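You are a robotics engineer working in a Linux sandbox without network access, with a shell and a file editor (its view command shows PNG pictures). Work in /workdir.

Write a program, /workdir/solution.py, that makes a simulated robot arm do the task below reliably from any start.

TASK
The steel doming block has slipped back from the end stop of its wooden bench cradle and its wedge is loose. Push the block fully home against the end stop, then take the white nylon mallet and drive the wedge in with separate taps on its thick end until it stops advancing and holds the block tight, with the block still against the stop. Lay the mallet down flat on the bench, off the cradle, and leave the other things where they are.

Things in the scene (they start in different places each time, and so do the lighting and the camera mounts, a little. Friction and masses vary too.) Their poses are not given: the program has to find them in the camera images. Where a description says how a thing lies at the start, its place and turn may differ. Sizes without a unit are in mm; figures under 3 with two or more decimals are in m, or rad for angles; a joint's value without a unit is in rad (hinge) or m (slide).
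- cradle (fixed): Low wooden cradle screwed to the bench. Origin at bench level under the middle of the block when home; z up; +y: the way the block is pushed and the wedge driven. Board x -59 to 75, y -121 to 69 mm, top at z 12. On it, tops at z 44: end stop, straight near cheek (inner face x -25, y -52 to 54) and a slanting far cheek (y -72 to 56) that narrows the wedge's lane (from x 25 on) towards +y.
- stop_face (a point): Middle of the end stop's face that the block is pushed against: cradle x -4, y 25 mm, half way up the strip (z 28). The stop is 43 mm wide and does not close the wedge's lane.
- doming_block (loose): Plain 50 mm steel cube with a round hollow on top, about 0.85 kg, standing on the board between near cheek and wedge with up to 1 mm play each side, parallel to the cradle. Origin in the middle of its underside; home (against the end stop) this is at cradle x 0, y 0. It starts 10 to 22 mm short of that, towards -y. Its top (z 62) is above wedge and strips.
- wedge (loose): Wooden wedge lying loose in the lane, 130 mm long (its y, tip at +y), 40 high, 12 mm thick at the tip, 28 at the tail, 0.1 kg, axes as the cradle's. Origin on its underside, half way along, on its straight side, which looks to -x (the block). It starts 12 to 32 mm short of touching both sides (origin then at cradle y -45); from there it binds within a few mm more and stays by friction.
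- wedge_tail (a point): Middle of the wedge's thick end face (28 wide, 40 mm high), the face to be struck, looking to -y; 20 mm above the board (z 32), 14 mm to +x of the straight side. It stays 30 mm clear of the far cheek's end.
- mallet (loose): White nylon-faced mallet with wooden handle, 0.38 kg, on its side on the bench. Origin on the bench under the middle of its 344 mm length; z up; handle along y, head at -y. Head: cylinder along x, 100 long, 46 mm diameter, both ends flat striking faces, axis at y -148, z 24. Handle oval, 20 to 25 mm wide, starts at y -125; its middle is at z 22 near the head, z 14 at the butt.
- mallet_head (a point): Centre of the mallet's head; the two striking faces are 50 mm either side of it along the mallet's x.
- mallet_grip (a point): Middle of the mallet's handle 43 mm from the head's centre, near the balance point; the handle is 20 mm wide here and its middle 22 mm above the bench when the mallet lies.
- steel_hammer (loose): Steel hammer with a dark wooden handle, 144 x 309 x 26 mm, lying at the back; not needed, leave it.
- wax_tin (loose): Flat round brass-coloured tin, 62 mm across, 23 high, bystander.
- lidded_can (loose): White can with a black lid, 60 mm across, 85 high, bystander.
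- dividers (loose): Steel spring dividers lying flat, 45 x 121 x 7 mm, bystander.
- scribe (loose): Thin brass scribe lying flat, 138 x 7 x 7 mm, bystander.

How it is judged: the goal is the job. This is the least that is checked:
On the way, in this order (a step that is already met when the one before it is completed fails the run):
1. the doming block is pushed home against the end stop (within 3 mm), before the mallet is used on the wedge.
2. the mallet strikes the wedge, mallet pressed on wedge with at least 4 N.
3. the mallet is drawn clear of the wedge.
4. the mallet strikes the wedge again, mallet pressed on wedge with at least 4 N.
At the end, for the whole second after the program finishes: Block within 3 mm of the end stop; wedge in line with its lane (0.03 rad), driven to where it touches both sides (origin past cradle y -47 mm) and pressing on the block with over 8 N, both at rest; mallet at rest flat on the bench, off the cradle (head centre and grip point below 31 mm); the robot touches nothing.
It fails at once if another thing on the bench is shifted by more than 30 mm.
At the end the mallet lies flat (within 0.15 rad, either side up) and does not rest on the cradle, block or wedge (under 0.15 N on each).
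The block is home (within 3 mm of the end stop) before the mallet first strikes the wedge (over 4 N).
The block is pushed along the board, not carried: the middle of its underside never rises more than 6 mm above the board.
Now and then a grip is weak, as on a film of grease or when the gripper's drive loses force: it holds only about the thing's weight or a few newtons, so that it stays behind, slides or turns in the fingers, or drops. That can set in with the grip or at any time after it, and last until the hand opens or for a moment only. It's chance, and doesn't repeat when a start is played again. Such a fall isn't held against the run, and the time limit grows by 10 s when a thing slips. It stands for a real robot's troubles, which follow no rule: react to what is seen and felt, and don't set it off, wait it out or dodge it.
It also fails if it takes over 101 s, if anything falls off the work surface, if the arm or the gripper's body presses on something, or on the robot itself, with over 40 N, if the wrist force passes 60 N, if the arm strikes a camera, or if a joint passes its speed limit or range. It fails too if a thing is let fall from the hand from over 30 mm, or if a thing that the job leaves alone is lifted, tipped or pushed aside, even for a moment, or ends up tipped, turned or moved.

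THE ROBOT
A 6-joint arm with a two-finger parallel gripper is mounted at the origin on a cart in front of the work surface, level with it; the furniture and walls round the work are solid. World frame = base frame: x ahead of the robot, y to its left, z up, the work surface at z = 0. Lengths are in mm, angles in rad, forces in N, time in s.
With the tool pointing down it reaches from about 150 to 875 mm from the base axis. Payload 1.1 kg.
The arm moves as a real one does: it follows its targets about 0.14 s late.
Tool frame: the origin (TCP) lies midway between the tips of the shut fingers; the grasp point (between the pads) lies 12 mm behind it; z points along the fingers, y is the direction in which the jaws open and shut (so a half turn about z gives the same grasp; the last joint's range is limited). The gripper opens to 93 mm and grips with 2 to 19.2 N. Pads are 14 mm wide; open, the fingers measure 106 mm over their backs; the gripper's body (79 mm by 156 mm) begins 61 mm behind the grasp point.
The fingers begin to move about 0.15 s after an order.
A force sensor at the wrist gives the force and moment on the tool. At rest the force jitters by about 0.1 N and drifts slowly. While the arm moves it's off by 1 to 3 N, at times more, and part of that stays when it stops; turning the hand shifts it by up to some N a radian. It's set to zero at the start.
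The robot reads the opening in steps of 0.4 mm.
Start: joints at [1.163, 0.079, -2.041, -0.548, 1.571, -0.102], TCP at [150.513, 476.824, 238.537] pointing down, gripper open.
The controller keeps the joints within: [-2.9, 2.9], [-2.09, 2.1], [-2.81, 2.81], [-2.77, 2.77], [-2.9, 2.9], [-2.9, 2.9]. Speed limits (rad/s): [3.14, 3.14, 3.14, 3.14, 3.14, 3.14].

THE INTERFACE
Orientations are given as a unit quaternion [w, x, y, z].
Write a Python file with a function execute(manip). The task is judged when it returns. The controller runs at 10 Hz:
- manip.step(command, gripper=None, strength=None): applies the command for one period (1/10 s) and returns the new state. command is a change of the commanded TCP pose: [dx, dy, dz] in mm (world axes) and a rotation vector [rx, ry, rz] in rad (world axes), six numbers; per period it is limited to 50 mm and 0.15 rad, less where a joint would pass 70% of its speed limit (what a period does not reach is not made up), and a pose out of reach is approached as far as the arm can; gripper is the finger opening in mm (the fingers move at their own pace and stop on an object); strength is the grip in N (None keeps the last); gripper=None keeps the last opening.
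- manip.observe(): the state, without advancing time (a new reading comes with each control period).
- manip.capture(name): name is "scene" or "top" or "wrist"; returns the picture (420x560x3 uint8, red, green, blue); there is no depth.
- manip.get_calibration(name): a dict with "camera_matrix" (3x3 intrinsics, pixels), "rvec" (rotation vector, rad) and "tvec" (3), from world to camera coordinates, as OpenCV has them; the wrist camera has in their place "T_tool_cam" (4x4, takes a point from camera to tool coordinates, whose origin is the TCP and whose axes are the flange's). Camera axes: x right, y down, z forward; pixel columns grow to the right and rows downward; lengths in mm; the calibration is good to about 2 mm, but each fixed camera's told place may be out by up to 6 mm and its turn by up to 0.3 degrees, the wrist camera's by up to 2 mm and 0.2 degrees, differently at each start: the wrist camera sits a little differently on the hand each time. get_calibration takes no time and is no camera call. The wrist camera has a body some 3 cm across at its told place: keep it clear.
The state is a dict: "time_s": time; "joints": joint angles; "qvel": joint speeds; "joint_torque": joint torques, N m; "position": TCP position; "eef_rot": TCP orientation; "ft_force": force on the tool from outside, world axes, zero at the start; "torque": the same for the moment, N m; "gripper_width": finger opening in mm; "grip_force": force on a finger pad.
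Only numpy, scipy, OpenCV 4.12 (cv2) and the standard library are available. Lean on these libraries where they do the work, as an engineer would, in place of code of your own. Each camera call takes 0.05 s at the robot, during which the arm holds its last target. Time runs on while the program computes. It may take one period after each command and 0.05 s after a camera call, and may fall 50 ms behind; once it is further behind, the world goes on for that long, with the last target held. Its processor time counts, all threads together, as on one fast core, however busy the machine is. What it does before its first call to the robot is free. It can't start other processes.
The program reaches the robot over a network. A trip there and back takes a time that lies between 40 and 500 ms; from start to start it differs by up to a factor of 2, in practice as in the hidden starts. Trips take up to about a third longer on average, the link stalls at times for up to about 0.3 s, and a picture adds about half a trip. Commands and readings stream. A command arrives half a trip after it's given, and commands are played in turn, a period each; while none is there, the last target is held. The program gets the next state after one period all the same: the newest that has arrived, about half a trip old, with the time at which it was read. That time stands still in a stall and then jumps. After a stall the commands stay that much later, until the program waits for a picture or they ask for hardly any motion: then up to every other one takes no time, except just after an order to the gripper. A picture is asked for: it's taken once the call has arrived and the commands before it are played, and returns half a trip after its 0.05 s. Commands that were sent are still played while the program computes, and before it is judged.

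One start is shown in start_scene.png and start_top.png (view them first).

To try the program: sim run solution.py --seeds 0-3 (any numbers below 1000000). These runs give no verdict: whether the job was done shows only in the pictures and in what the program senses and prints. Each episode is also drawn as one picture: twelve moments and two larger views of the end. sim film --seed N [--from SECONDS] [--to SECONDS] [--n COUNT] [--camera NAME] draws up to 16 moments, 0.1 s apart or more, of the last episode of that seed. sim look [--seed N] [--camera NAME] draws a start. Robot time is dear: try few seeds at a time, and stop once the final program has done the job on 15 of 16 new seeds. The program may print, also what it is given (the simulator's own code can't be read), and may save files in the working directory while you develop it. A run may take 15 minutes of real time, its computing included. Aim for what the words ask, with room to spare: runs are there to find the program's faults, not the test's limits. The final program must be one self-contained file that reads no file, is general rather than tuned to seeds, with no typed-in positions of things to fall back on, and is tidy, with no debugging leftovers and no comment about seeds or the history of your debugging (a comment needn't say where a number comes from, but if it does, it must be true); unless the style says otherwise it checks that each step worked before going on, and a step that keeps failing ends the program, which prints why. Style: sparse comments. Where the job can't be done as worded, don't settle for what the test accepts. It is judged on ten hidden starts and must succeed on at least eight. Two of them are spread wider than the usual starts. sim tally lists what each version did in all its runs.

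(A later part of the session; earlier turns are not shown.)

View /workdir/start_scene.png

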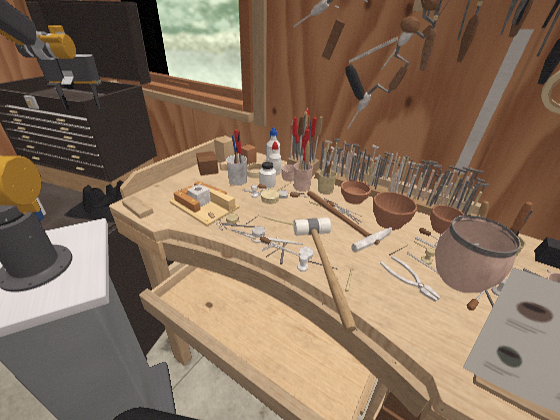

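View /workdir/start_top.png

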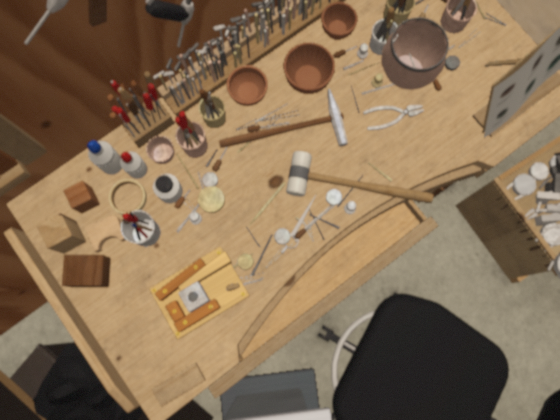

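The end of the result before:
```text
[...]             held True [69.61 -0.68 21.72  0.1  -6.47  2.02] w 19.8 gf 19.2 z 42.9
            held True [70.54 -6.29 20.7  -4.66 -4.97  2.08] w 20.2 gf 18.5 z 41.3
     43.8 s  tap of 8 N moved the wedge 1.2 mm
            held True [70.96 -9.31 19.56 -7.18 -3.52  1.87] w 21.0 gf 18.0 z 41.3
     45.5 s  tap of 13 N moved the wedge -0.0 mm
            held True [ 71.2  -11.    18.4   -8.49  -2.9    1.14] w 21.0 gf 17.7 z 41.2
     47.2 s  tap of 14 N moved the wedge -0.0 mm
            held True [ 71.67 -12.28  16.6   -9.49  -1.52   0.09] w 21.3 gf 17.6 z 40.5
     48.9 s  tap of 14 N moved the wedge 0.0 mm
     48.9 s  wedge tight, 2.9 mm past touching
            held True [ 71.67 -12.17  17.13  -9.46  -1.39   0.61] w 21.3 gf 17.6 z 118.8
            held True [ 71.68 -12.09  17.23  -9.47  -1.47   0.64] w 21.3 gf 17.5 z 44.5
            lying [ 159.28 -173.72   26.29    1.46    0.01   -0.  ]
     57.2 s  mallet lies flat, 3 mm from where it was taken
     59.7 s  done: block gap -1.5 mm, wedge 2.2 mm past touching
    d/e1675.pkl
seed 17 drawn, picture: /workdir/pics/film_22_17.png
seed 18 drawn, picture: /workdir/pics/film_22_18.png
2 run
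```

```bash
cd /workdir; cat solution.py; python3 -m pyflakes solution.py; sim tally
```

```text
"""Push the doming block home, tap the wedge tight with the mallet, lay the mallet down.

Units are mm, rad, N and s; poses are 4x4 matrices. The mallet's frame here has its origin
in the centre of the head, y along the head's axis and the handle along -x.
"""
import itertools

import cv2
import numpy as np
from scipy.ndimage import map_coordinates
from scipy.optimize import least_squares
from scipy.spatial.transform import Rotation

cv2.setNumThreads(1)

# Cradle frame
STRIP_TOP, WEDGE_TOP, BLOCK_TOP = 44.0, 52.0, 62.0
SCREWS = np.array([[56.2, -50.3], [45.5, 35.3], [-4.8, 38.9], [-38.1, -35.0], [-38.1, 30.4]])
TAIL_X, TAIL_TOUCHING, TAIL_LOOSEST = 39.0, -110.0, -142.0
HOME_GAP = 2.0

# Mallet
HEAD_Z, HEAD_RADIUS, HEAD_HALF = 24.0, 23.0, 50.0
BAND_RADIUS, BAND_HALF = 23.7, 15.0     # the dark middle of the head
GRIP = np.array([-71.0, 0.0, -3.0])     # the balance point: held elsewhere, it pivots at each blow

# Heights of the head's centre: striking, striking above the tin, and carrying above the can
STRIKE_Z, HIGH_STRIKE_Z, CARRY_Z = 42.0, 52.0, 118.0
HANDLE_RAISE = 0.12

# Strokes: the striking face's target in each period, measured from the wedge's tail
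LIGHT_TAP = (-28, -12, 8, 8, -8, -22, -22, -22, -22)
FIRM_TAP = (-38, -10, 17, 8, -12, -28, -34, -34, -34, -34)

# Robot
OPENING, STRENGTH = 46.0, 19.2
WRIST_RANGE, WRIST_OFFSET = 2.85, 51.0


class Failure(Exception):
    """A step that cannot be completed."""


class Slip(Exception):
    """The mallet is not where it should be and has to be taken again."""


def pose(x=0.0, y=0.0, z=0.0, yaw=0.0, pitch=0.0, roll=0.0):
    T = np.eye(4)
    T[:3, :3] = Rotation.from_euler("ZYX", [yaw, pitch, roll]).as_matrix()
    T[:3, 3] = x, y, z
    return T


def coords(T):
    return np.r_[T[:3, 3], Rotation.from_matrix(T[:3, :3]).as_euler("ZYX")]


def apply(T, points):
    return np.asarray(points, float) @ T[:3, :3].T + T[:3, 3]


def tool_pose(state):
    T = pose(*state["position"])
    T[:3, :3] = Rotation.from_quat(state["eef_rot"], scalar_first=True).as_matrix()
    return T


inv = np.linalg.inv


# ---------------------------------------------------------------- vision

class View:
    """A calibrated picture. Its features are log brightness and warmth (log red/blue)."""

    def __init__(self, image, calibration, tool=None):
        self.K, self.tool = calibration["camera_matrix"], tool
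        if "T_tool_cam" in calibration:
            self.from_world = inv(tool @ calibration["T_tool_cam"])
        else:
            self.from_world = pose(*calibration["tvec"])
            self.from_world[:3, :3] = Rotation.from_rotvec(calibration["rvec"]).as_matrix()
        self.eye = inv(self.from_world)[:3, 3]
        self.rgb = image.astype(np.float32) + 10
        self.features = np.log(np.dstack([self.rgb.mean(2), self.rgb[..., 0] / self.rgb[..., 2]]))

    @property
    def hues(self):
        """Features that set brass off from wood."""
        warmth = self.features[..., 1]
        return np.dstack([np.log(self.rgb[..., 1] / self.rgb[..., 0]) + 0.25 * warmth, 0.3 * warmth])

    def project(self, points):
        q = apply(self.from_world, points) @ self.K.T
        return q[..., :2] / q[..., 2:]

    def sample(self, pixels):
        at = [pixels[..., 1], pixels[..., 0]]
        return np.stack([map_coordinates(self.features[..., c], at, order=1, mode="nearest")
                         for c in range(2)], -1)

    def plan(self, image, frame, half, res):
        """The image on the xy plane of frame: columns along x, rows along y, origin central."""
        n = int(half / res)
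        grid = np.array([[res, 0, -n * res], [0, res, -n * res], [0, 0, 0], [0, 0, 1]])
        H = self.K @ (self.from_world @ frame @ grid)[:3]
        return cv2.warpPerspective(image, H, (2 * n + 1, 2 * n + 1), borderMode=cv2.BORDER_REPLICATE,
                                   flags=cv2.INTER_LINEAR | cv2.WARP_INVERSE_MAP)


class Template:
    """A thing's features from above, relative to the bench's."""

    def __init__(self, half_x, half_y, res, layers):
        nx, ny = int(half_x / res), int(half_y / res)
        y, x = np.mgrid[-ny:ny + 1, -nx:nx + 1] * res
        image = np.zeros(x.shape + (2,), np.float32)
        for mask, value in layers(x, y):
            image[mask] = value
        self.image = cv2.GaussianBlur(image, (0, 0), 0.8)
        self.res, self.half = res, max(half_x, half_y)

    def find(self, view, frames, radius, features=None):
        """The best match within radius of any of the frames, as (score, pose)."""
        features = view.features if features is None else features
        matches = []
        for frame in frames:
            plan = view.plan(features, frame, radius + self.half, self.res)
            scores = cv2.matchTemplate(plan - plan.mean((0, 1)), self.image, cv2.TM_CCOEFF_NORMED)
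            _, score, _, at = cv2.minMaxLoc(scores)
            shift = (at - (np.array(scores.shape[::-1]) - 1) / 2) * self.res
            matches.append((score, frame @ pose(*shift)))
        return max(matches, key=lambda match: match[0])


CRADLE = Template(72, 81, 3.0, lambda x, y: [
    ((x > -59) & (y < 69), (0.03, 0.12)),
    ((abs(x + 37) < 12) & (abs(y - 1) < 53), (-0.3, 0.4)),
    ((abs(x + 4) < 21.5) & (abs(y - 38) < 13), (-0.3, 0.4)),
    ((abs(x - 50 + 0.123 * y) < 11) & (abs(y + 8) < 64), (-0.3, 0.4)),
    ((abs(x) < 25) & (abs(y + 16) < 25), (0.1, -0.35)),
    (np.hypot(x, y + 16) < 12.5, (-0.35, -0.35))])
BLOCK = Template(21, 21, 0.5, lambda x, y: [(np.hypot(x, y) < 12.3, (-0.6, 0.0))])
TIN = Template(42, 42, 3.0, lambda x, y: [(np.hypot(x, y) < 31, (0.1, 0.0))])
HEAD = Template(32, 58, 2.5, lambda x, y: [
    ((abs(x) < HEAD_RADIUS) & (abs(y) < HEAD_HALF), (0.2, -0.3)),
    ((abs(x) < HEAD_RADIUS) & (abs(y) < BAND_HALF), (-0.55, -0.4))])


def survey(view, template, z, turn):
    """Search all of the bench that the arm can reach."""
    return template.find(view, [pose(520, 0, z, yaw) for yaw in np.arange(0, turn, 0.16)], 420)


def fit_cradle(view, rough):
    """The cradle's pose from the brass screws on its strips, or None."""
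    half, res = 110, 0.5
    red, green, blue = cv2.split(view.plan(view.rgb, rough @ pose(z=STRIP_TOP + 0.5), half, res))
    yellow = 1.6 * np.log(green / red) + np.log(red / blue)
    mask = (yellow > np.median(yellow) + 0.18).astype(np.uint8)
    mask = cv2.morphologyEx(mask, cv2.MORPH_OPEN, np.ones((3, 3)))
    mask = cv2.morphologyEx(mask, cv2.MORPH_CLOSE, np.ones((7, 7)))
    _, _, stats, centres = cv2.connectedComponentsWithStats(mask)
    spots = (centres[(abs(stats[:, 2:4] * res - 8.5) < 3).all(1)] * res - half) @ [1, 1j]
    screws = SCREWS @ [1, 1j]
    best = []
    for (a, b), (p, q) in itertools.product(itertools.combinations(screws, 2),
                                            itertools.permutations(spots, 2)):
        turn = (q - p) / (b - a)
        if abs(abs(turn) - 1) < 0.04 and abs(np.angle(turn)) < 0.4:
            gaps = abs((p + turn * (screws - a))[:, None] - spots)
            pairs = [(s, spots[g.argmin()]) for s, g in zip(screws, gaps) if g.min() < 2]
            best = max(best, pairs, key=len)
    if len(best) < 4:
        return None
    model, seen = np.array(best).T
    yaw = np.angle(np.vdot(model - model.mean(), seen - seen.mean()))
    shift = seen.mean() - model.mean() * np.exp(1j * yaw)
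    return rough @ pose(shift.real, shift.imag, 0, yaw)


def block_gap(view, cradle):
    """How far the block is from the end stop."""
    score, block = BLOCK.find(view, [cradle @ pose(0, -12, BLOCK_TOP)], 22)
    if score < 0.6:
        raise Failure("the block is not to be seen in the cradle")
    return -(inv(cradle) @ block)[1, 3]


def wedge_tail(view, cradle):
    """Cradle y of the wedge's tail, where its top gives way to the darker end face, or None."""
    y, x = np.meshgrid(np.arange(TAIL_TOUCHING + 18, TAIL_LOOSEST - 12, -0.05),
                       TAIL_X + np.arange(-7, 8.0), indexing="ij")
    points = apply(cradle, np.stack([x, y, np.full_like(x, WEDGE_TOP)], -1))
    level = np.median(view.sample(view.project(points))[..., 0], axis=1)
    drops = np.flatnonzero(level[:-40] - level[40:] > 0.2)
    return y[drops[0] + 40, 0] if len(drops) else None


def handle_evidence(view, mallet, length):
    """How well a darker strip of the handle's width shows along -x, and at which turn."""
    x, y = np.meshgrid(-np.arange(32, length, 4.0), [-16, -7, 7, 16], indexing="ij")
    points = np.stack([x, y, 0.03 * x], -1)
    scores = []
    for turn in np.arange(-0.14, 0.141, 0.01):
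        f = view.sample(view.project(apply(mallet @ pose(yaw=turn), points)))
        sides = np.linalg.norm(f[:, [1, 2]] - f[:, [0, 3]], axis=-1).min(1)
        uneven = np.linalg.norm(f[:, 1:3] - np.median(f[:, 1:3], axis=(0, 1)), axis=-1).max(1)
        scores.append((np.minimum(sides, 0.2).mean() - 0.5 * np.minimum(uneven, 0.3).mean(), turn))
    return max(scores)


def orient_mallet(view, head, length):
    """Settle which side of the head the handle is on."""
    options = [(handle_evidence(view, head @ pose(yaw=flip), length), flip) for flip in (0, np.pi)]
    (_, turn), flip = max(options)
    return head @ pose(yaw=flip + turn)


def mallet_edges(eye):
    """The mallet's edges as seen from eye, in its frame: points, outward directions, kinds."""
    facing = np.arctan2(eye[2], eye[0])
    limb = np.arccos(min(HEAD_RADIUS / np.hypot(eye[0], eye[2]), 1))
    edges = []
    for side in (-1, 1):
        radial = np.array([np.cos(facing + side * limb), 0, np.sin(facing + side * limb)])
        for y in (-38, -32, -26, -10, -4, 4, 10, 26, 32, 38):
            radius = BAND_RADIUS if abs(y) < BAND_HALF else HEAD_RADIUS
            edges.append((radius * radial + [0, y, 0], radial, "outline"))
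        for a in facing + np.linspace(-0.9, 0.9, 9):
            for y, r, kind in ((BAND_HALF, BAND_RADIUS, "band"), (HEAD_HALF - 0.3, HEAD_RADIUS - 3, "outline")):
                edges.append(([r * np.cos(a), side * y, r * np.sin(a)], [0, side, 0], kind))
        for x in np.arange(-32, -82, -5):
            edges.append(([x, side * (9.5 + 0.008 * x), 0.03 * x], [0, side, 0], "handle"))
    return [np.array(column) for column in zip(*edges)]


def fit_mallet(view, mallet, reaches, head_only=False):
    """Refine the mallet's pose on its edges; gives the pose and the share of edges that fit."""
    for reach in reaches:
        points, outward, kinds = mallet_edges(apply(inv(mallet), view.eye))
        pixels = view.project(apply(mallet, points))
        normals = view.project(apply(mallet, points + outward)) - pixels
        normals /= np.linalg.norm(normals, axis=1, keepdims=True)
        offsets = np.arange(-reach, reach + 0.1, 0.25)[:, None]
        lines = pixels + offsets[..., None] * normals
        rise = view.sample(lines + 0.8 * normals) - view.sample(lines - 0.8 * normals)
        band = kinds == "band"      # always dark inside and white outside
        strength = np.where(band, rise[..., 0], np.linalg.norm(rise * [1, 2], axis=-1))
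        seen = pixels + offsets[(strength * (1 - 0.5 * (offsets / reach) ** 2)).argmax(0)] * normals
        clear = strength.max(0) > np.where(band, 0.25, 0.06)
        weights = clear * np.where(band, 1.5, 1) * ~(head_only & (kinds == "handle"))
        tilt_prior = [1000, 100] if head_only else [15, 3]

        def residuals(change):
            errors = (view.project(apply(mallet @ pose(*change), points)) - seen) * normals
            return np.r_[weights * errors.sum(1), tilt_prior * change[4:]]

        fit = least_squares(residuals, np.zeros(6), loss="soft_l1", f_scale=reach / 6,
                            x_scale=[5, 5, 5, 0.1, 0.1, 0.1], max_nfev=12)
        mallet = mallet @ pose(*fit.x)
    good = clear & (abs(fit.fun[:-2]) < 1.5 * weights)
    return mallet, min(good.mean(), good[band].mean())


def track_mallet(view, guess):
    """The mallet's pose at or near the guess, or None."""
    best = fit_mallet(view, guess, (10, 5, 3))
    x, y, z, yaw = coords(guess)[:4]
    for rise in (6, 26, -14, 46, -34):
        if best[1] > 0.8:
            break
        frames = [pose(x, y, z + rise, yaw + turn) for turn in np.linspace(-0.45, 0.45, 7)]
        score, head = HEAD.find(view, frames, 40)
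        if score > 0.45:
            head = coords(fit_mallet(view, head, (24, 16, 8), head_only=True)[0])
            head[4] = np.arctan2(apply(guess, GRIP)[2] - GRIP[2] - head[2], -GRIP[0])
            best = max(best, fit_mallet(view, pose(*head), (10, 5, 3)), key=lambda fit: fit[1])
    return best[0] if best[1] > 0.6 else None


def search_mallet(view, around, radius):
    """The pose of a mallet lying any way round within radius of a place, or None."""
    frames = [pose(*around[:2, 3], HEAD_Z + 3, yaw) for yaw in np.arange(0, np.pi, 0.16)]
    score, head = HEAD.find(view, frames, radius)
    head = track_mallet(view, orient_mallet(view, head, 120)) if score > 0.45 else None
    return None if head is None else track_mallet(view, orient_mallet(view, head, 120))


def clutter(view, mallet, turn):
    """The share of the bench that is not bare where the handle would lie after a turn."""
    x, y = np.mgrid[-350:-100:3, -27:28:3]
    points = apply(pose(yaw=turn), np.c_[x.ravel(), y.ravel(), np.full(x.size, -14)])
    features = view.sample(view.project(apply(mallet, points[abs(points[:, 1]) > 20])))
    return np.mean(np.linalg.norm(features - np.median(features, axis=0), axis=1) > 0.1)


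# ---------------------------------------------------------------- motion

DOWN = pose(roll=np.pi)         # hand pose = tool pose @ DOWN: level when the fingers point down


def wrist_turn(hand):
    """The hand's yaw less the base joint's angle; the last joint has to make this up."""
    x, y, _, yaw = coords(hand)[:4]
    base = np.arctan2(y, x) - np.arcsin(WRIST_OFFSET / np.hypot(x, y))
    return (yaw - base + np.pi) % (2 * np.pi) - np.pi


def within_range(hand):
    turn = wrist_turn(hand)
    return pose(*(coords(hand) + [0, 0, 0, np.clip(turn, -WRIST_RANGE, WRIST_RANGE) - turn, 0, 0]))


def at_height(T, z):
    return pose(z=z - T[2, 3]) @ T


def grasp_for(mallet):
    x, y, z = apply(mallet, GRIP)
    return pose(x, y, max(z - 12, 9), coords(mallet)[3])


class Arm:
    def __init__(self, manip):
        self.manip = manip
        self.state = manip.observe()
        self.target = self.hand

    @property
    def hand(self):
        return tool_pose(self.state) @ DOWN

    def step(self, target, gripper=None):
        turn = Rotation.from_matrix(target[:3, :3] @ self.target[:3, :3].T).as_rotvec()
        self.state = self.manip.step(np.r_[target[:3, 3] - self.target[:3, 3], turn], gripper, STRENGTH)
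        self.target = target

    def hold(self, periods, gripper=None):
        for _ in range(periods):
            self.step(self.target, gripper)
            gripper = None

    def move(self, goal, speed=340.0, gripper=None, watch=None):
        """A smooth straight move, turning the way that keeps the last joint in range."""
< truncated lines 347-353 >
...    self.step(pose(*(start + share * (end - start))), gripper)
            gripper = None
            if watch:
                watch()

    def look(self, camera="wrist", wait=3):
        """A picture at rest. It also brings the state up to date with the commands sent."""
        self.hold(wait)
        image = self.manip.capture(camera)
        self.state = self.manip.observe()
        if np.linalg.norm((self.hand - self.target)[:3, 3]) > 12:     # the target was out of reach
            self.target = self.hand
        return View(image, self.manip.get_calibration(camera), tool_pose(self.state))

    def grip(self, opening):
        """Order the fingers and wait until they have stopped."""
        self.hold(1, opening)
        for _ in range(4):
            before = self.state["gripper_width"]
            self.look(wait=4)
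            width = self.state["gripper_width"]
            clamped = opening < width and self.state["grip_force"] > 0.8 * STRENGTH
            if clamped or min(abs(width - before), abs(width - opening)) < 1:
                break

    def force(self):
        """The force on the tool once the arm is at rest."""
        self.look()
        return self.state["ft_force"]


# ---------------------------------------------------------------- the job

class Job:
    def __init__(self, manip):
        self.arm = Arm(manip)
        self.top = None
        self.cradle = None
        self.mallet = None          # its last known pose
        self.in_hand = None         # its pose in the hand, while held
        self.as_taken = None        # its pose in the hand when it was gripped
        self.resting_place = None
        self.strike_z = STRIKE_Z
        self.advances = []          # how far each solid blow has moved the wedge

    def say(self, text):
        print(f"{self.arm.state['time_s']:5.1f} s  {text}")

    def run(self):
        self.survey_bench()
        self.push_block(self.locate_cradle())
        driven = False
        for _ in range(5):
            try:
                self.take_mallet()
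                if not driven:
                    self.drive_wedge()
                    driven = True
                self.lay_mallet()
                self.check_mallet()
                return self.check_cradle()
            except Slip as slip:
                self.say(f"{slip}; taking it again")
                self.let_go()
        raise Failure("the mallet keeps slipping")

    def survey_bench(self):
        self.top = self.arm.look("top", wait=0)
        # The open fingers start astride a corner of the tool chest.
        self.arm.move(self.arm.target @ pose(-80, 0, 30))
        cradle_score, cradle = survey(self.top, CRADLE, STRIP_TOP + 4, 2 * np.pi)
        mallet_score, head = survey(self.top, HEAD, HEAD_Z, np.pi)
        if min(cradle_score, mallet_score) < 0.5:
            raise Failure("the top camera does not show both cradle and mallet")
        self.cradle = at_height(cradle, 0)
        self.mallet = orient_mallet(self.top, head, 310)

    def locate_cradle(self):
        for x, y, z in ((-20, -50, 140), (-45, -25, 120), (-30, -20, 170)):
            self.arm.move(self.cradle @ pose(x, y, z), gripper=0)
            view = self.arm.look()
            cradle = fit_cradle(view, self.cradle)
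            if cradle is not None:
                self.cradle = cradle
                lane = [cradle @ pose(TAIL_X + 5, y, 23) for y in (-170, -260)]
                if TIN.find(self.top, lane, 52, self.top.hues)[0] > 0.72:
                    self.strike_z = HIGH_STRIKE_Z
                    self.say("the tin lies behind the wedge; the mallet will swing above it")
                return view
        raise Failure("the wrist camera does not find the cradle")

    def inspect_cradle(self):
        self.arm.move(self.cradle @ pose(-20, -150, 160), gripper=OPENING)
        return self.arm.look()

    def push_block(self, view):
        def fingers(y, z=30):
            return self.cradle @ pose(0, y, z, roll=0.2)    # leaning back, so that the tips push

        arm, gap = self.arm, block_gap(view, self.cradle)
        for wanted in (7, 12, 17):
            arm.move(fingers(-44 - gap, 80), gripper=0)
            arm.move(fingers(-44 - gap))
            free = arm.force()
            for y in np.arange(-27.5, -20, 1.2):
                arm.move(fingers(y), speed=40)
                if (free - arm.force()) @ self.cradle[:3, 1] > wanted:
                    break
            arm.move(fingers(-42))
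            arm.move(fingers(-50, 80))
            gap = block_gap(self.inspect_cradle(), self.cradle)
            if gap <= HOME_GAP:
                return self.say(f"block home, gap {gap:.1f} mm")
        raise Failure(f"the block stays {gap:.1f} mm short of the stop")

    def look_for_mallet(self, ahead, height, radius):
        above = at_height(grasp_for(self.mallet) @ pose(ahead), height)
        self.arm.move(within_range(above), gripper=OPENING)
        return search_mallet(self.arm.look(), self.mallet, radius)

    def locate_mallet(self):
        """Look from above the mallet until it is seen where it was expected."""
        for _ in range(4):
            seen = self.look_for_mallet(15, 130, 110)
            if seen is not None:
                off = coords(inv(self.mallet) @ seen)
                if np.hypot(*off[:2]) < 40 and abs(off[3]) < 0.4:
                    self.mallet = seen
                    return
            else:
                seen = self.look_for_mallet(90, 260, 200)
            if seen is None:
                self.arm.move(pose(280, 200, 270, 0.5))     # out of the top camera's way
                self.top = self.arm.look("top")
                seen = orient_mallet(self.top, survey(self.top, HEAD, HEAD_Z, np.pi)[1], 310)
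            self.mallet = seen
        raise Failure("the mallet is not to be found")

    def feel_mallet(self):
        self.mallet = self.arm.hand @ self.in_hand
        if self.arm.state["gripper_width"] < 8:
            self.in_hand = None
            raise Slip("the mallet has slipped out of the fingers")

    def see_mallet(self):
        """Update the mallet's pose in the hand; gives the picture and whether the mallet showed."""
        view = self.arm.look()
        self.feel_mallet()
        seen = track_mallet(view, self.mallet)
        if seen is not None:
            x, y, z, yaw, pitch, roll = coords(inv(self.arm.hand) @ seen)
            # The handle's slope shows poorly, but the handle can only sink between the pads.
            pads = (self.as_taken @ pose(GRIP[0]))[2, 3] + np.array([-8, 1])
            self.in_hand = pose(x, y, z, yaw, np.clip(pitch, *np.arctan2(pads - z, x)), roll)
            self.mallet = self.arm.hand @ self.in_hand
        return view, seen is not None

    def check_grip(self):
        view, seen = self.see_mallet()
        slide = abs(apply(self.in_hand, GRIP) - apply(self.as_taken, GRIP))
        turn = abs(coords(inv(self.as_taken) @ self.in_hand)[3:])
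        if not seen or any(slide > [12, 6, 7]) or any(turn > 0.25):
            raise Slip("the mallet has moved in the fingers")
        return view

    def hand_for(self, mallet):
        """The hand pose that gives the held mallet a pose, as far as the hand may lean."""
        yaw, pitch, roll = coords(mallet @ inv(self.in_hand))[3:]
        hand = pose(0, 0, 0, yaw, np.clip(pitch, -0.4, 0.45), np.clip(roll, -0.3, 0.3))
        hand[:3, 3] = mallet[:3, 3] - hand[:3, :3] @ self.in_hand[:3, 3]
        hand[2, 3] = max(hand[2, 3], 4)
        return within_range(hand)

    def carry(self, mallet, speed=280.0):
        self.arm.move(self.hand_for(mallet), speed, watch=self.feel_mallet)

    def carry_over(self, place):
        """Up, and across above everything on the bench."""
        if np.linalg.norm((place - self.mallet)[:2, 3]) > 30 or abs(coords(inv(place) @ self.mallet)[3]) > 0.2:
            for x, y, _, yaw, _, _ in (coords(self.mallet), coords(place)):
                self.carry(pose(x, y, CARRY_Z, yaw, HANDLE_RAISE))

    def close_on_handle(self, grasp):
        self.arm.move(pose(z=60) @ grasp)
        self.arm.move(grasp, speed=160)
        self.arm.hold(1)
        self.arm.grip(0)
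        if not 14 < self.arm.state["gripper_width"] < 30:
            raise Slip("the fingers did not close on the handle")
        self.in_hand = self.as_taken = inv(self.arm.hand) @ self.mallet

    def release(self):
        self.arm.grip(OPENING)
        self.in_hand = None
        self.arm.move(at_height(self.arm.target, 130))

    def take_mallet(self):
        self.locate_mallet()
        if abs(wrist_turn(grasp_for(self.mallet))) > WRIST_RANGE + 0.05:
            self.turn_mallet()
            self.locate_mallet()
        if self.resting_place is None:
            self.resting_place = pose(*coords(self.mallet)[:4])
        grasp = within_range(grasp_for(self.mallet))
        self.close_on_handle(grasp)
        self.arm.move(pose(z=20) @ grasp, speed=70)
        self.check_grip()
        self.say("mallet in hand")

    def turn_mallet(self):
        """Bring the mallet into the last joint's range, holding it the other way round."""
        start, grasp = self.mallet, grasp_for(self.mallet)
        now, limit = wrist_turn(grasp) % (2 * np.pi), WRIST_RANGE - 0.04
        turn = min(limit - now, 2 * np.pi - limit - now,
                   key=lambda turn: clutter(self.top, start, turn) + 0.05 * abs(turn))
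        self.say(f"turning the mallet by {turn:.2f} rad to reach it")
        grasp = grasp @ pose(yaw=np.pi)
        pivot = pose(*start[:3, 3])
        turned = pivot @ pose(yaw=turn) @ inv(pivot) @ grasp
        self.arm.move(at_height(grasp, 130))
        self.close_on_handle(grasp)
        for hand in (pose(z=28) @ grasp, pose(z=28) @ turned, turned):
            self.arm.move(hand, speed=60, watch=self.feel_mallet)
        self.arm.hold(2)
        self.mallet = turned @ self.in_hand
        self.release()

    def tap(self, tail):
        """One stroke at the wedge's tail and back; gives the peak force felt."""
        start, *stroke = FIRM_TAP if tail > TAIL_TOUCHING - 3 else LIGHT_TAP
        free, peak = self.arm.state["ft_force"], 0.0
        self.carry(self.aim(tail + start))
        for offset in stroke:
            self.arm.step(self.hand_for(self.aim(tail + offset)))
            peak = max(peak, (free - self.arm.state["ft_force"]) @ self.cradle[:3, 1])
        return peak

    def aim(self, face_y):
        # A little off centre, so that the blow lands nearer the grip and twists it less.
        return self.cradle @ pose(TAIL_X + 5, face_y - HEAD_HALF, self.strike_z, pitch=HANDLE_RAISE)

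    def measure_wedge(self):
        for _ in range(3):
            tail = wedge_tail(self.check_grip(), self.cradle)
            if tail is not None:
                return tail
        raise Failure("the wedge's tail is not to be seen")

    def drive_wedge(self):
        """Tap until solid blows no longer move the wedge."""
        ready = self.aim(TAIL_LOOSEST - 18)
        self.carry_over(ready)
        self.check_grip()
        self.carry(ready, speed=160)
        tail = self.measure_wedge()
        for _ in range(18):
            force = self.tap(tail)
            before, tail = tail, self.measure_wedge()
            self.say(f"tap of {force:.0f} N moved the wedge {tail - before:.1f} mm")
            if force > 4:
                self.advances.append(tail - before)
            last = self.advances[-3:]
            if len(last) == 3 and sum(last) < 0.6 and sum(last[1:]) < 0.35 and tail > TAIL_TOUCHING - 2:
                return self.say(f"wedge tight, {tail - TAIL_TOUCHING:.1f} mm past touching")
        raise Failure("the wedge does not come tight")

    def lay_mallet(self):
        """Put the mallet back where it lay, a place known to be clear."""
        place = self.resting_place
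        self.carry_over(place)
        self.see_mallet()
        self.carry(pose(z=18) @ place, speed=160)
        self.see_mallet()
        hanging = self.arm.state["ft_force"][2]
        for depth in np.arange(0.5, 12, 1.5):
            self.carry(pose(z=-depth) @ place, speed=50)
            if self.arm.force()[2] - hanging > 2.5:
                break
        self.release()

    def let_go(self):
        if self.in_hand is not None:
            try:
                return self.lay_mallet()
            except Slip as slip:
                self.say(slip)
        self.release()

    def check_mallet(self):
        self.locate_mallet()
        x, y, z, _, pitch, roll = coords(inv(self.resting_place) @ self.mallet)
        if np.hypot(x, y) > 25 or z > 4 or max(abs(pitch), abs(roll)) > 0.12:
            raise Slip("the mallet does not lie flat in its place")
        self.say(f"mallet lies flat, {np.hypot(x, y):.0f} mm from where it was taken")

    def check_cradle(self):
        view = self.inspect_cradle()
        gap, tail = block_gap(view, self.cradle), wedge_tail(view, self.cradle)
        if gap > HOME_GAP or tail is None or tail < TAIL_TOUCHING - 2:
            raise Failure("block and wedge are not both home at the last look")
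        self.say(f"done: block gap {gap:.1f} mm, wedge {tail - TAIL_TOUCHING:.1f} mm past touching")


def execute(manip):
    try:
        Job(manip).run()
    except Failure as failure:
        print(f"Stopped: {failure}")
version 1, probe.py: 1 runs, on seeds 0; peak wrist force 0 N, highest fall 0 mm, largest shift of a thing to be left alone 0 mm
version 2, probe.py: 1 runs, on seeds 0; peak wrist force 16 N, highest fall 0 mm, largest shift of a thing to be left alone 0 mm
version 3, probe.py: 1 runs, on seeds 2; peak wrist force 52 N, highest fall 0 mm, largest shift of a thing to be left alone 0 mm
version 4, probe.py: 1 runs, on seeds 2; peak wrist force 27 N, highest fall 0 mm, largest shift of a thing to be left alone 0 mm
version 5, probe.py: 1 runs, on seeds 3; peak wrist force 39 N, highest fall 0 mm, largest shift of a thing to be left alone 0 mm
version 6, probe.py: 3 runs, on seeds 4-5,14; peak wrist force 44 N, highest fall 0 mm, largest shift of a thing to be left alone 0 mm
version 7, probe.py: 3 runs, on seeds 6-7,75; peak wrist force 32 N, highest fall 0 mm, largest shift of a thing to be left alone 0 mm
version 8, probe.py: 1 runs, on seeds 7; peak wrist force 14 N, highest fall 0 mm, largest shift of a thing to be left alone 0 mm
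version 9, probe.py: 3 runs, on seeds 7-9; peak wrist force 19 N, highest fall 12 mm, largest shift of a thing to be left alone 0 mm
version 10, probe.py: 1 runs, on seeds 7; peak wrist force 28 N, highest fall 0 mm, largest shift of a thing to be left alone 0 mm
version 11, probe.py: 4 runs, on seeds 8-11; peak wrist force 25 N, highest fall 0 mm, largest shift of a thing to be left alone 0 mm
version 12, probe.py: 2 runs, on seeds 17-18; peak wrist force 14 N, highest fall 14 mm, largest shift of a thing to be left alone 1 mm
The program as it stands hasn't run.
```

```bash
cd /workdir; python3 - <<'E'
s=open('solution.py').read()
def rep(a,b):
    global s
    assert s.count(a)==1,a
    s=s.replace(a,b)
rep('''calibration, tool=None):
        self.K, self.tool = calibration["camera_matrix"], tool''','''calibration, tool):
        self.K = calibration["camera_matrix"]''')
rep("inv = np.linalg.inv\n\n\n","")
rep("import numpy as np\n","import numpy as np\nfrom numpy.linalg import inv\n")
rep('''            for y, r, kind in ((BAND_HALF, BAND_RADIUS, "band"), (HEAD_HALF - 0.3, HEAD_RADIUS - 3, "outline")):
''','''            for y, r, kind in rims:
''')
rep("    edges = []\n",'    rims = (BAND_HALF, BAND_RADIUS, "band"), (HEAD_HALF - 0.3, HEAD_RADIUS - 3, "outline")\n    edges = []\n')
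rep('''        if np.linalg.norm((place - self.mallet)[:2, 3]) > 30 or abs(coords(inv(place) @ self.mallet)[3]) > 0.2:
''','''        off = coords(inv(place) @ self.mallet)
        if np.hypot(*off[:2]) > 30 or abs(off[3]) > 0.2:
''')
rep("WRIST_RANGE, WRIST_OFFSET = 2.85, 51.0","WRIST_RANGE, WRIST_OFFSET = 2.85, 51.0  # last joint: usable turn, distance from the arm's plane")
open('solution.py','w').write(s)
E
sim run solution.py --seeds 1000-1007 | grep -v 'tap of [0-3] N moved the wedge [4-9]'; sim tally | tail -2
```

```text
seed 1000: ran (47.27 s, 1.07 s of it while the program computed)
  peaks (forces smoothed over 0.04 s; joint_speed as a share of its limit): {'wrist_N': 14.48, 'joint_speed': 0.33}
  printed:
      9.8 s  block home, gap -0.5 mm
     16.6 s  mallet in hand
     27.2 s  tap of 10 N moved the wedge 2.7 mm
     28.8 s  tap of 10 N moved the wedge -0.0 mm
     30.5 s  tap of 15 N moved the wedge 0.0 mm
     32.2 s  tap of 16 N moved the wedge 0.1 mm
     32.2 s  wedge tight, 2.3 mm past touching
     42.2 s  mallet lies flat, 1 mm from where it was taken
     45.9 s  done: block gap -1.0 mm, wedge 2.0 mm past touching
seed 1001: ran (50.19 s, 1.32 s of it while the program computed)
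  peaks (forces smoothed over 0.04 s; joint_speed as a share of its limit): {'wrist_N': 12.58, 'joint_speed': 0.54}
  printed:
     11.6 s  block home, gap -0.5 mm
     21.8 s  mallet in hand
     32.7 s  tap of 9 N moved the wedge 4.8 mm
     34.4 s  tap of 11 N moved the wedge 0.0 mm
     36.1 s  tap of 13 N moved the wedge 0.0 mm
     37.8 s  tap of 12 N moved the wedge 0.0 mm
     37.8 s  wedge tight, 2.2 mm past touching
     46.2 s  mallet lies flat, 2 mm from where it was taken
     48.8 s  done: block gap -0.5 mm, wedge 2.3 mm past touching
seed 1002: ran (41.43 s, 1.2 s of it while the program computed)
  peaks (forces smoothed over 0.04 s; joint_speed as a share of its limit): {'wrist_N': 11.79, 'joint_speed': 0.27}
  printed:
     10.6 s  block home, gap -1.0 mm
     16.2 s  mallet in hand
     25.7 s  tap of 5 N moved the wedge 0.2 mm
     27.5 s  tap of 9 N moved the wedge 0.4 mm
     29.3 s  tap of 10 N moved the wedge -0.1 mm
     29.3 s  wedge tight, 2.4 mm past touching
     37.7 s  mallet lies flat, 2 mm from where it was taken
     40.0 s  done: block gap -1.5 mm, wedge 2.0 mm past touching
seed 1003: ran (47.13 s, 1.11 s of it while the program computed)
  peaks (forces smoothed over 0.04 s; joint_speed as a share of its limit): {'wrist_N': 9.48, 'joint_speed': 0.43}
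  printed:
      5.2 s  the tin lies behind the wedge; the mallet will swing above it
     11.4 s  block home, gap -0.5 mm
     17.8 s  mallet in hand
     27.9 s  tap of 7 N moved the wedge 0.3 mm
     30.0 s  tap of 2 N moved the wedge 0.1 mm
     31.9 s  tap of 8 N moved the wedge 0.0 mm
     33.7 s  tap of 9 N moved the wedge 0.1 mm
     33.7 s  wedge tight, 2.3 mm past touching
     42.8 s  mallet lies flat, 3 mm from where it was taken
     45.7 s  done: block gap -0.5 mm, wedge 2.2 mm past touching
seed 1004: ran (41.95 s, 1.02 s of it while the program computed)
  peaks (forces smoothed over 0.04 s; joint_speed as a share of its limit): {'wrist_N': 11.3, 'joint_speed': 0.33}
  printed:
     10.8 s  block home, gap -1.0 mm
     16.1 s  mallet in hand
     25.3 s  tap of 6 N moved the wedge 3.9 mm
     27.0 s  tap of 12 N moved the wedge -0.0 mm
     28.7 s  tap of 11 N moved the wedge -0.0 mm
     30.5 s  tap of 11 N moved the wedge -0.1 mm
     30.5 s  wedge tight, 1.8 mm past touching
     38.4 s  mallet lies flat, 3 mm from where it was taken
     40.6 s  done: block gap -1.5 mm, wedge 1.5 mm past touching
seed 1005: ran (42.18 s, 1.09 s of it while the program computed)
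  peaks (forces smoothed over 0.04 s; joint_speed as a share of its limit): {'wrist_N': 11.88, 'joint_speed': 0.47}
  printed:
     10.0 s  block home, gap -1.0 mm
     15.6 s  mallet in hand
     25.0 s  tap of 9 N moved the wedge 0.9 mm
     26.7 s  tap of 11 N moved the wedge 0.3 mm
     28.4 s  tap of 13 N moved the wedge 0.1 mm
     30.1 s  tap of 13 N moved the wedge 0.1 mm
     30.1 s  wedge tight, 2.8 mm past touching
     38.3 s  mallet lies flat, 4 mm from where it was taken
     40.8 s  done: block gap -1.0 mm, wedge 1.9 mm past touching
seed 1006: ran (53.23 s, 1.1 s of it while the program computed)
  peaks (forces smoothed over 0.04 s; joint_speed as a share of its limit): {'wrist_N': 14.16, 'joint_speed': 0.36}
  printed:
     10.9 s  block home, gap -0.0 mm
     18.2 s  mallet in hand
     29.5 s  tap of 2 N moved the wedge 3.6 mm
     31.4 s  tap of 12 N moved the wedge 0.2 mm
     33.2 s  tap of 11 N moved the wedge 0.1 mm
     35.1 s  tap of 11 N moved the wedge 0.3 mm
     37.0 s  tap of 12 N moved the wedge -0.1 mm
     37.0 s  wedge tight, 1.8 mm past touching
     48.0 s  mallet lies flat, 1 mm from where it was taken
     51.8 s  done: block gap -0.0 mm, wedge 2.3 mm past touching
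seed 1007: ran (51.22 s, 1.09 s of it while the program computed)
  peaks (forces smoothed over 0.04 s; joint_speed as a share of its limit): {'wrist_N': 12.94, 'joint_speed': 0.45}
  printed:
     10.5 s  block home, gap -0.5 mm
     17.3 s  mallet in hand
     25.6 s  tap of 1 N moved the wedge 1.6 mm
     30.4 s  tap of 10 N moved the wedge 0.1 mm
     32.1 s  tap of 12 N moved the wedge 0.4 mm
     33.9 s  tap of 13 N moved the wedge 0.1 mm
     35.6 s  tap of 13 N moved the wedge 0.1 mm
     37.3 s  tap of 14 N moved the wedge 0.1 mm
     37.3 s  wedge tight, 2.2 mm past touching
     46.4 s  mallet lies flat, 1 mm from where it was taken
     49.8 s  done: block gap -0.5 mm, wedge 2.0 mm past touching
seed 1000 drawn, picture: /workdir/pics/film_30_1000.png
seed 1001 drawn, picture: /workdir/pics/film_30_1001.png
seed 1002 drawn, picture: /workdir/pics/film_30_1002.png
seed 1003 drawn, picture: /workdir/pics/film_30_1003.png
seed 1004 drawn, picture: /workdir/pics/film_30_1004.png
seed 1005 drawn, picture: /workdir/pics/film_30_1005.png
seed 1006 drawn, picture: /workdir/pics/film_30_1006.png
seed 1007 drawn, picture: /workdir/pics/film_30_1007.png
8 run
version 12, probe.py: 2 runs, on seeds 17-18; peak wrist force 14 N, highest fall 14 mm, largest shift of a thing to be left alone 1 mm
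version 13, solution.py as it stands: 8 runs, on seeds 1000-1007; peak wrist force 14 N, highest fall 0 mm, largest shift of a thing to be left alone 1 mm
```

View /workdir/pics/film_30_1001.png

View /workdir/pics/film_30_1003.png

```bash
cd /workdir; p=$(sim film --seed 1001 --from 12 --to 21 --n 12 --camera wrist | awk '{print $NF}'); cp $p f1.png; p=$(sim film --seed 1003 --from 28.2 --to 31.3 --n 16 --camera wrist | awk '{print $NF}'); cp $p f2.png
```

View /workdir/f1.png

View /workdir/f2.png

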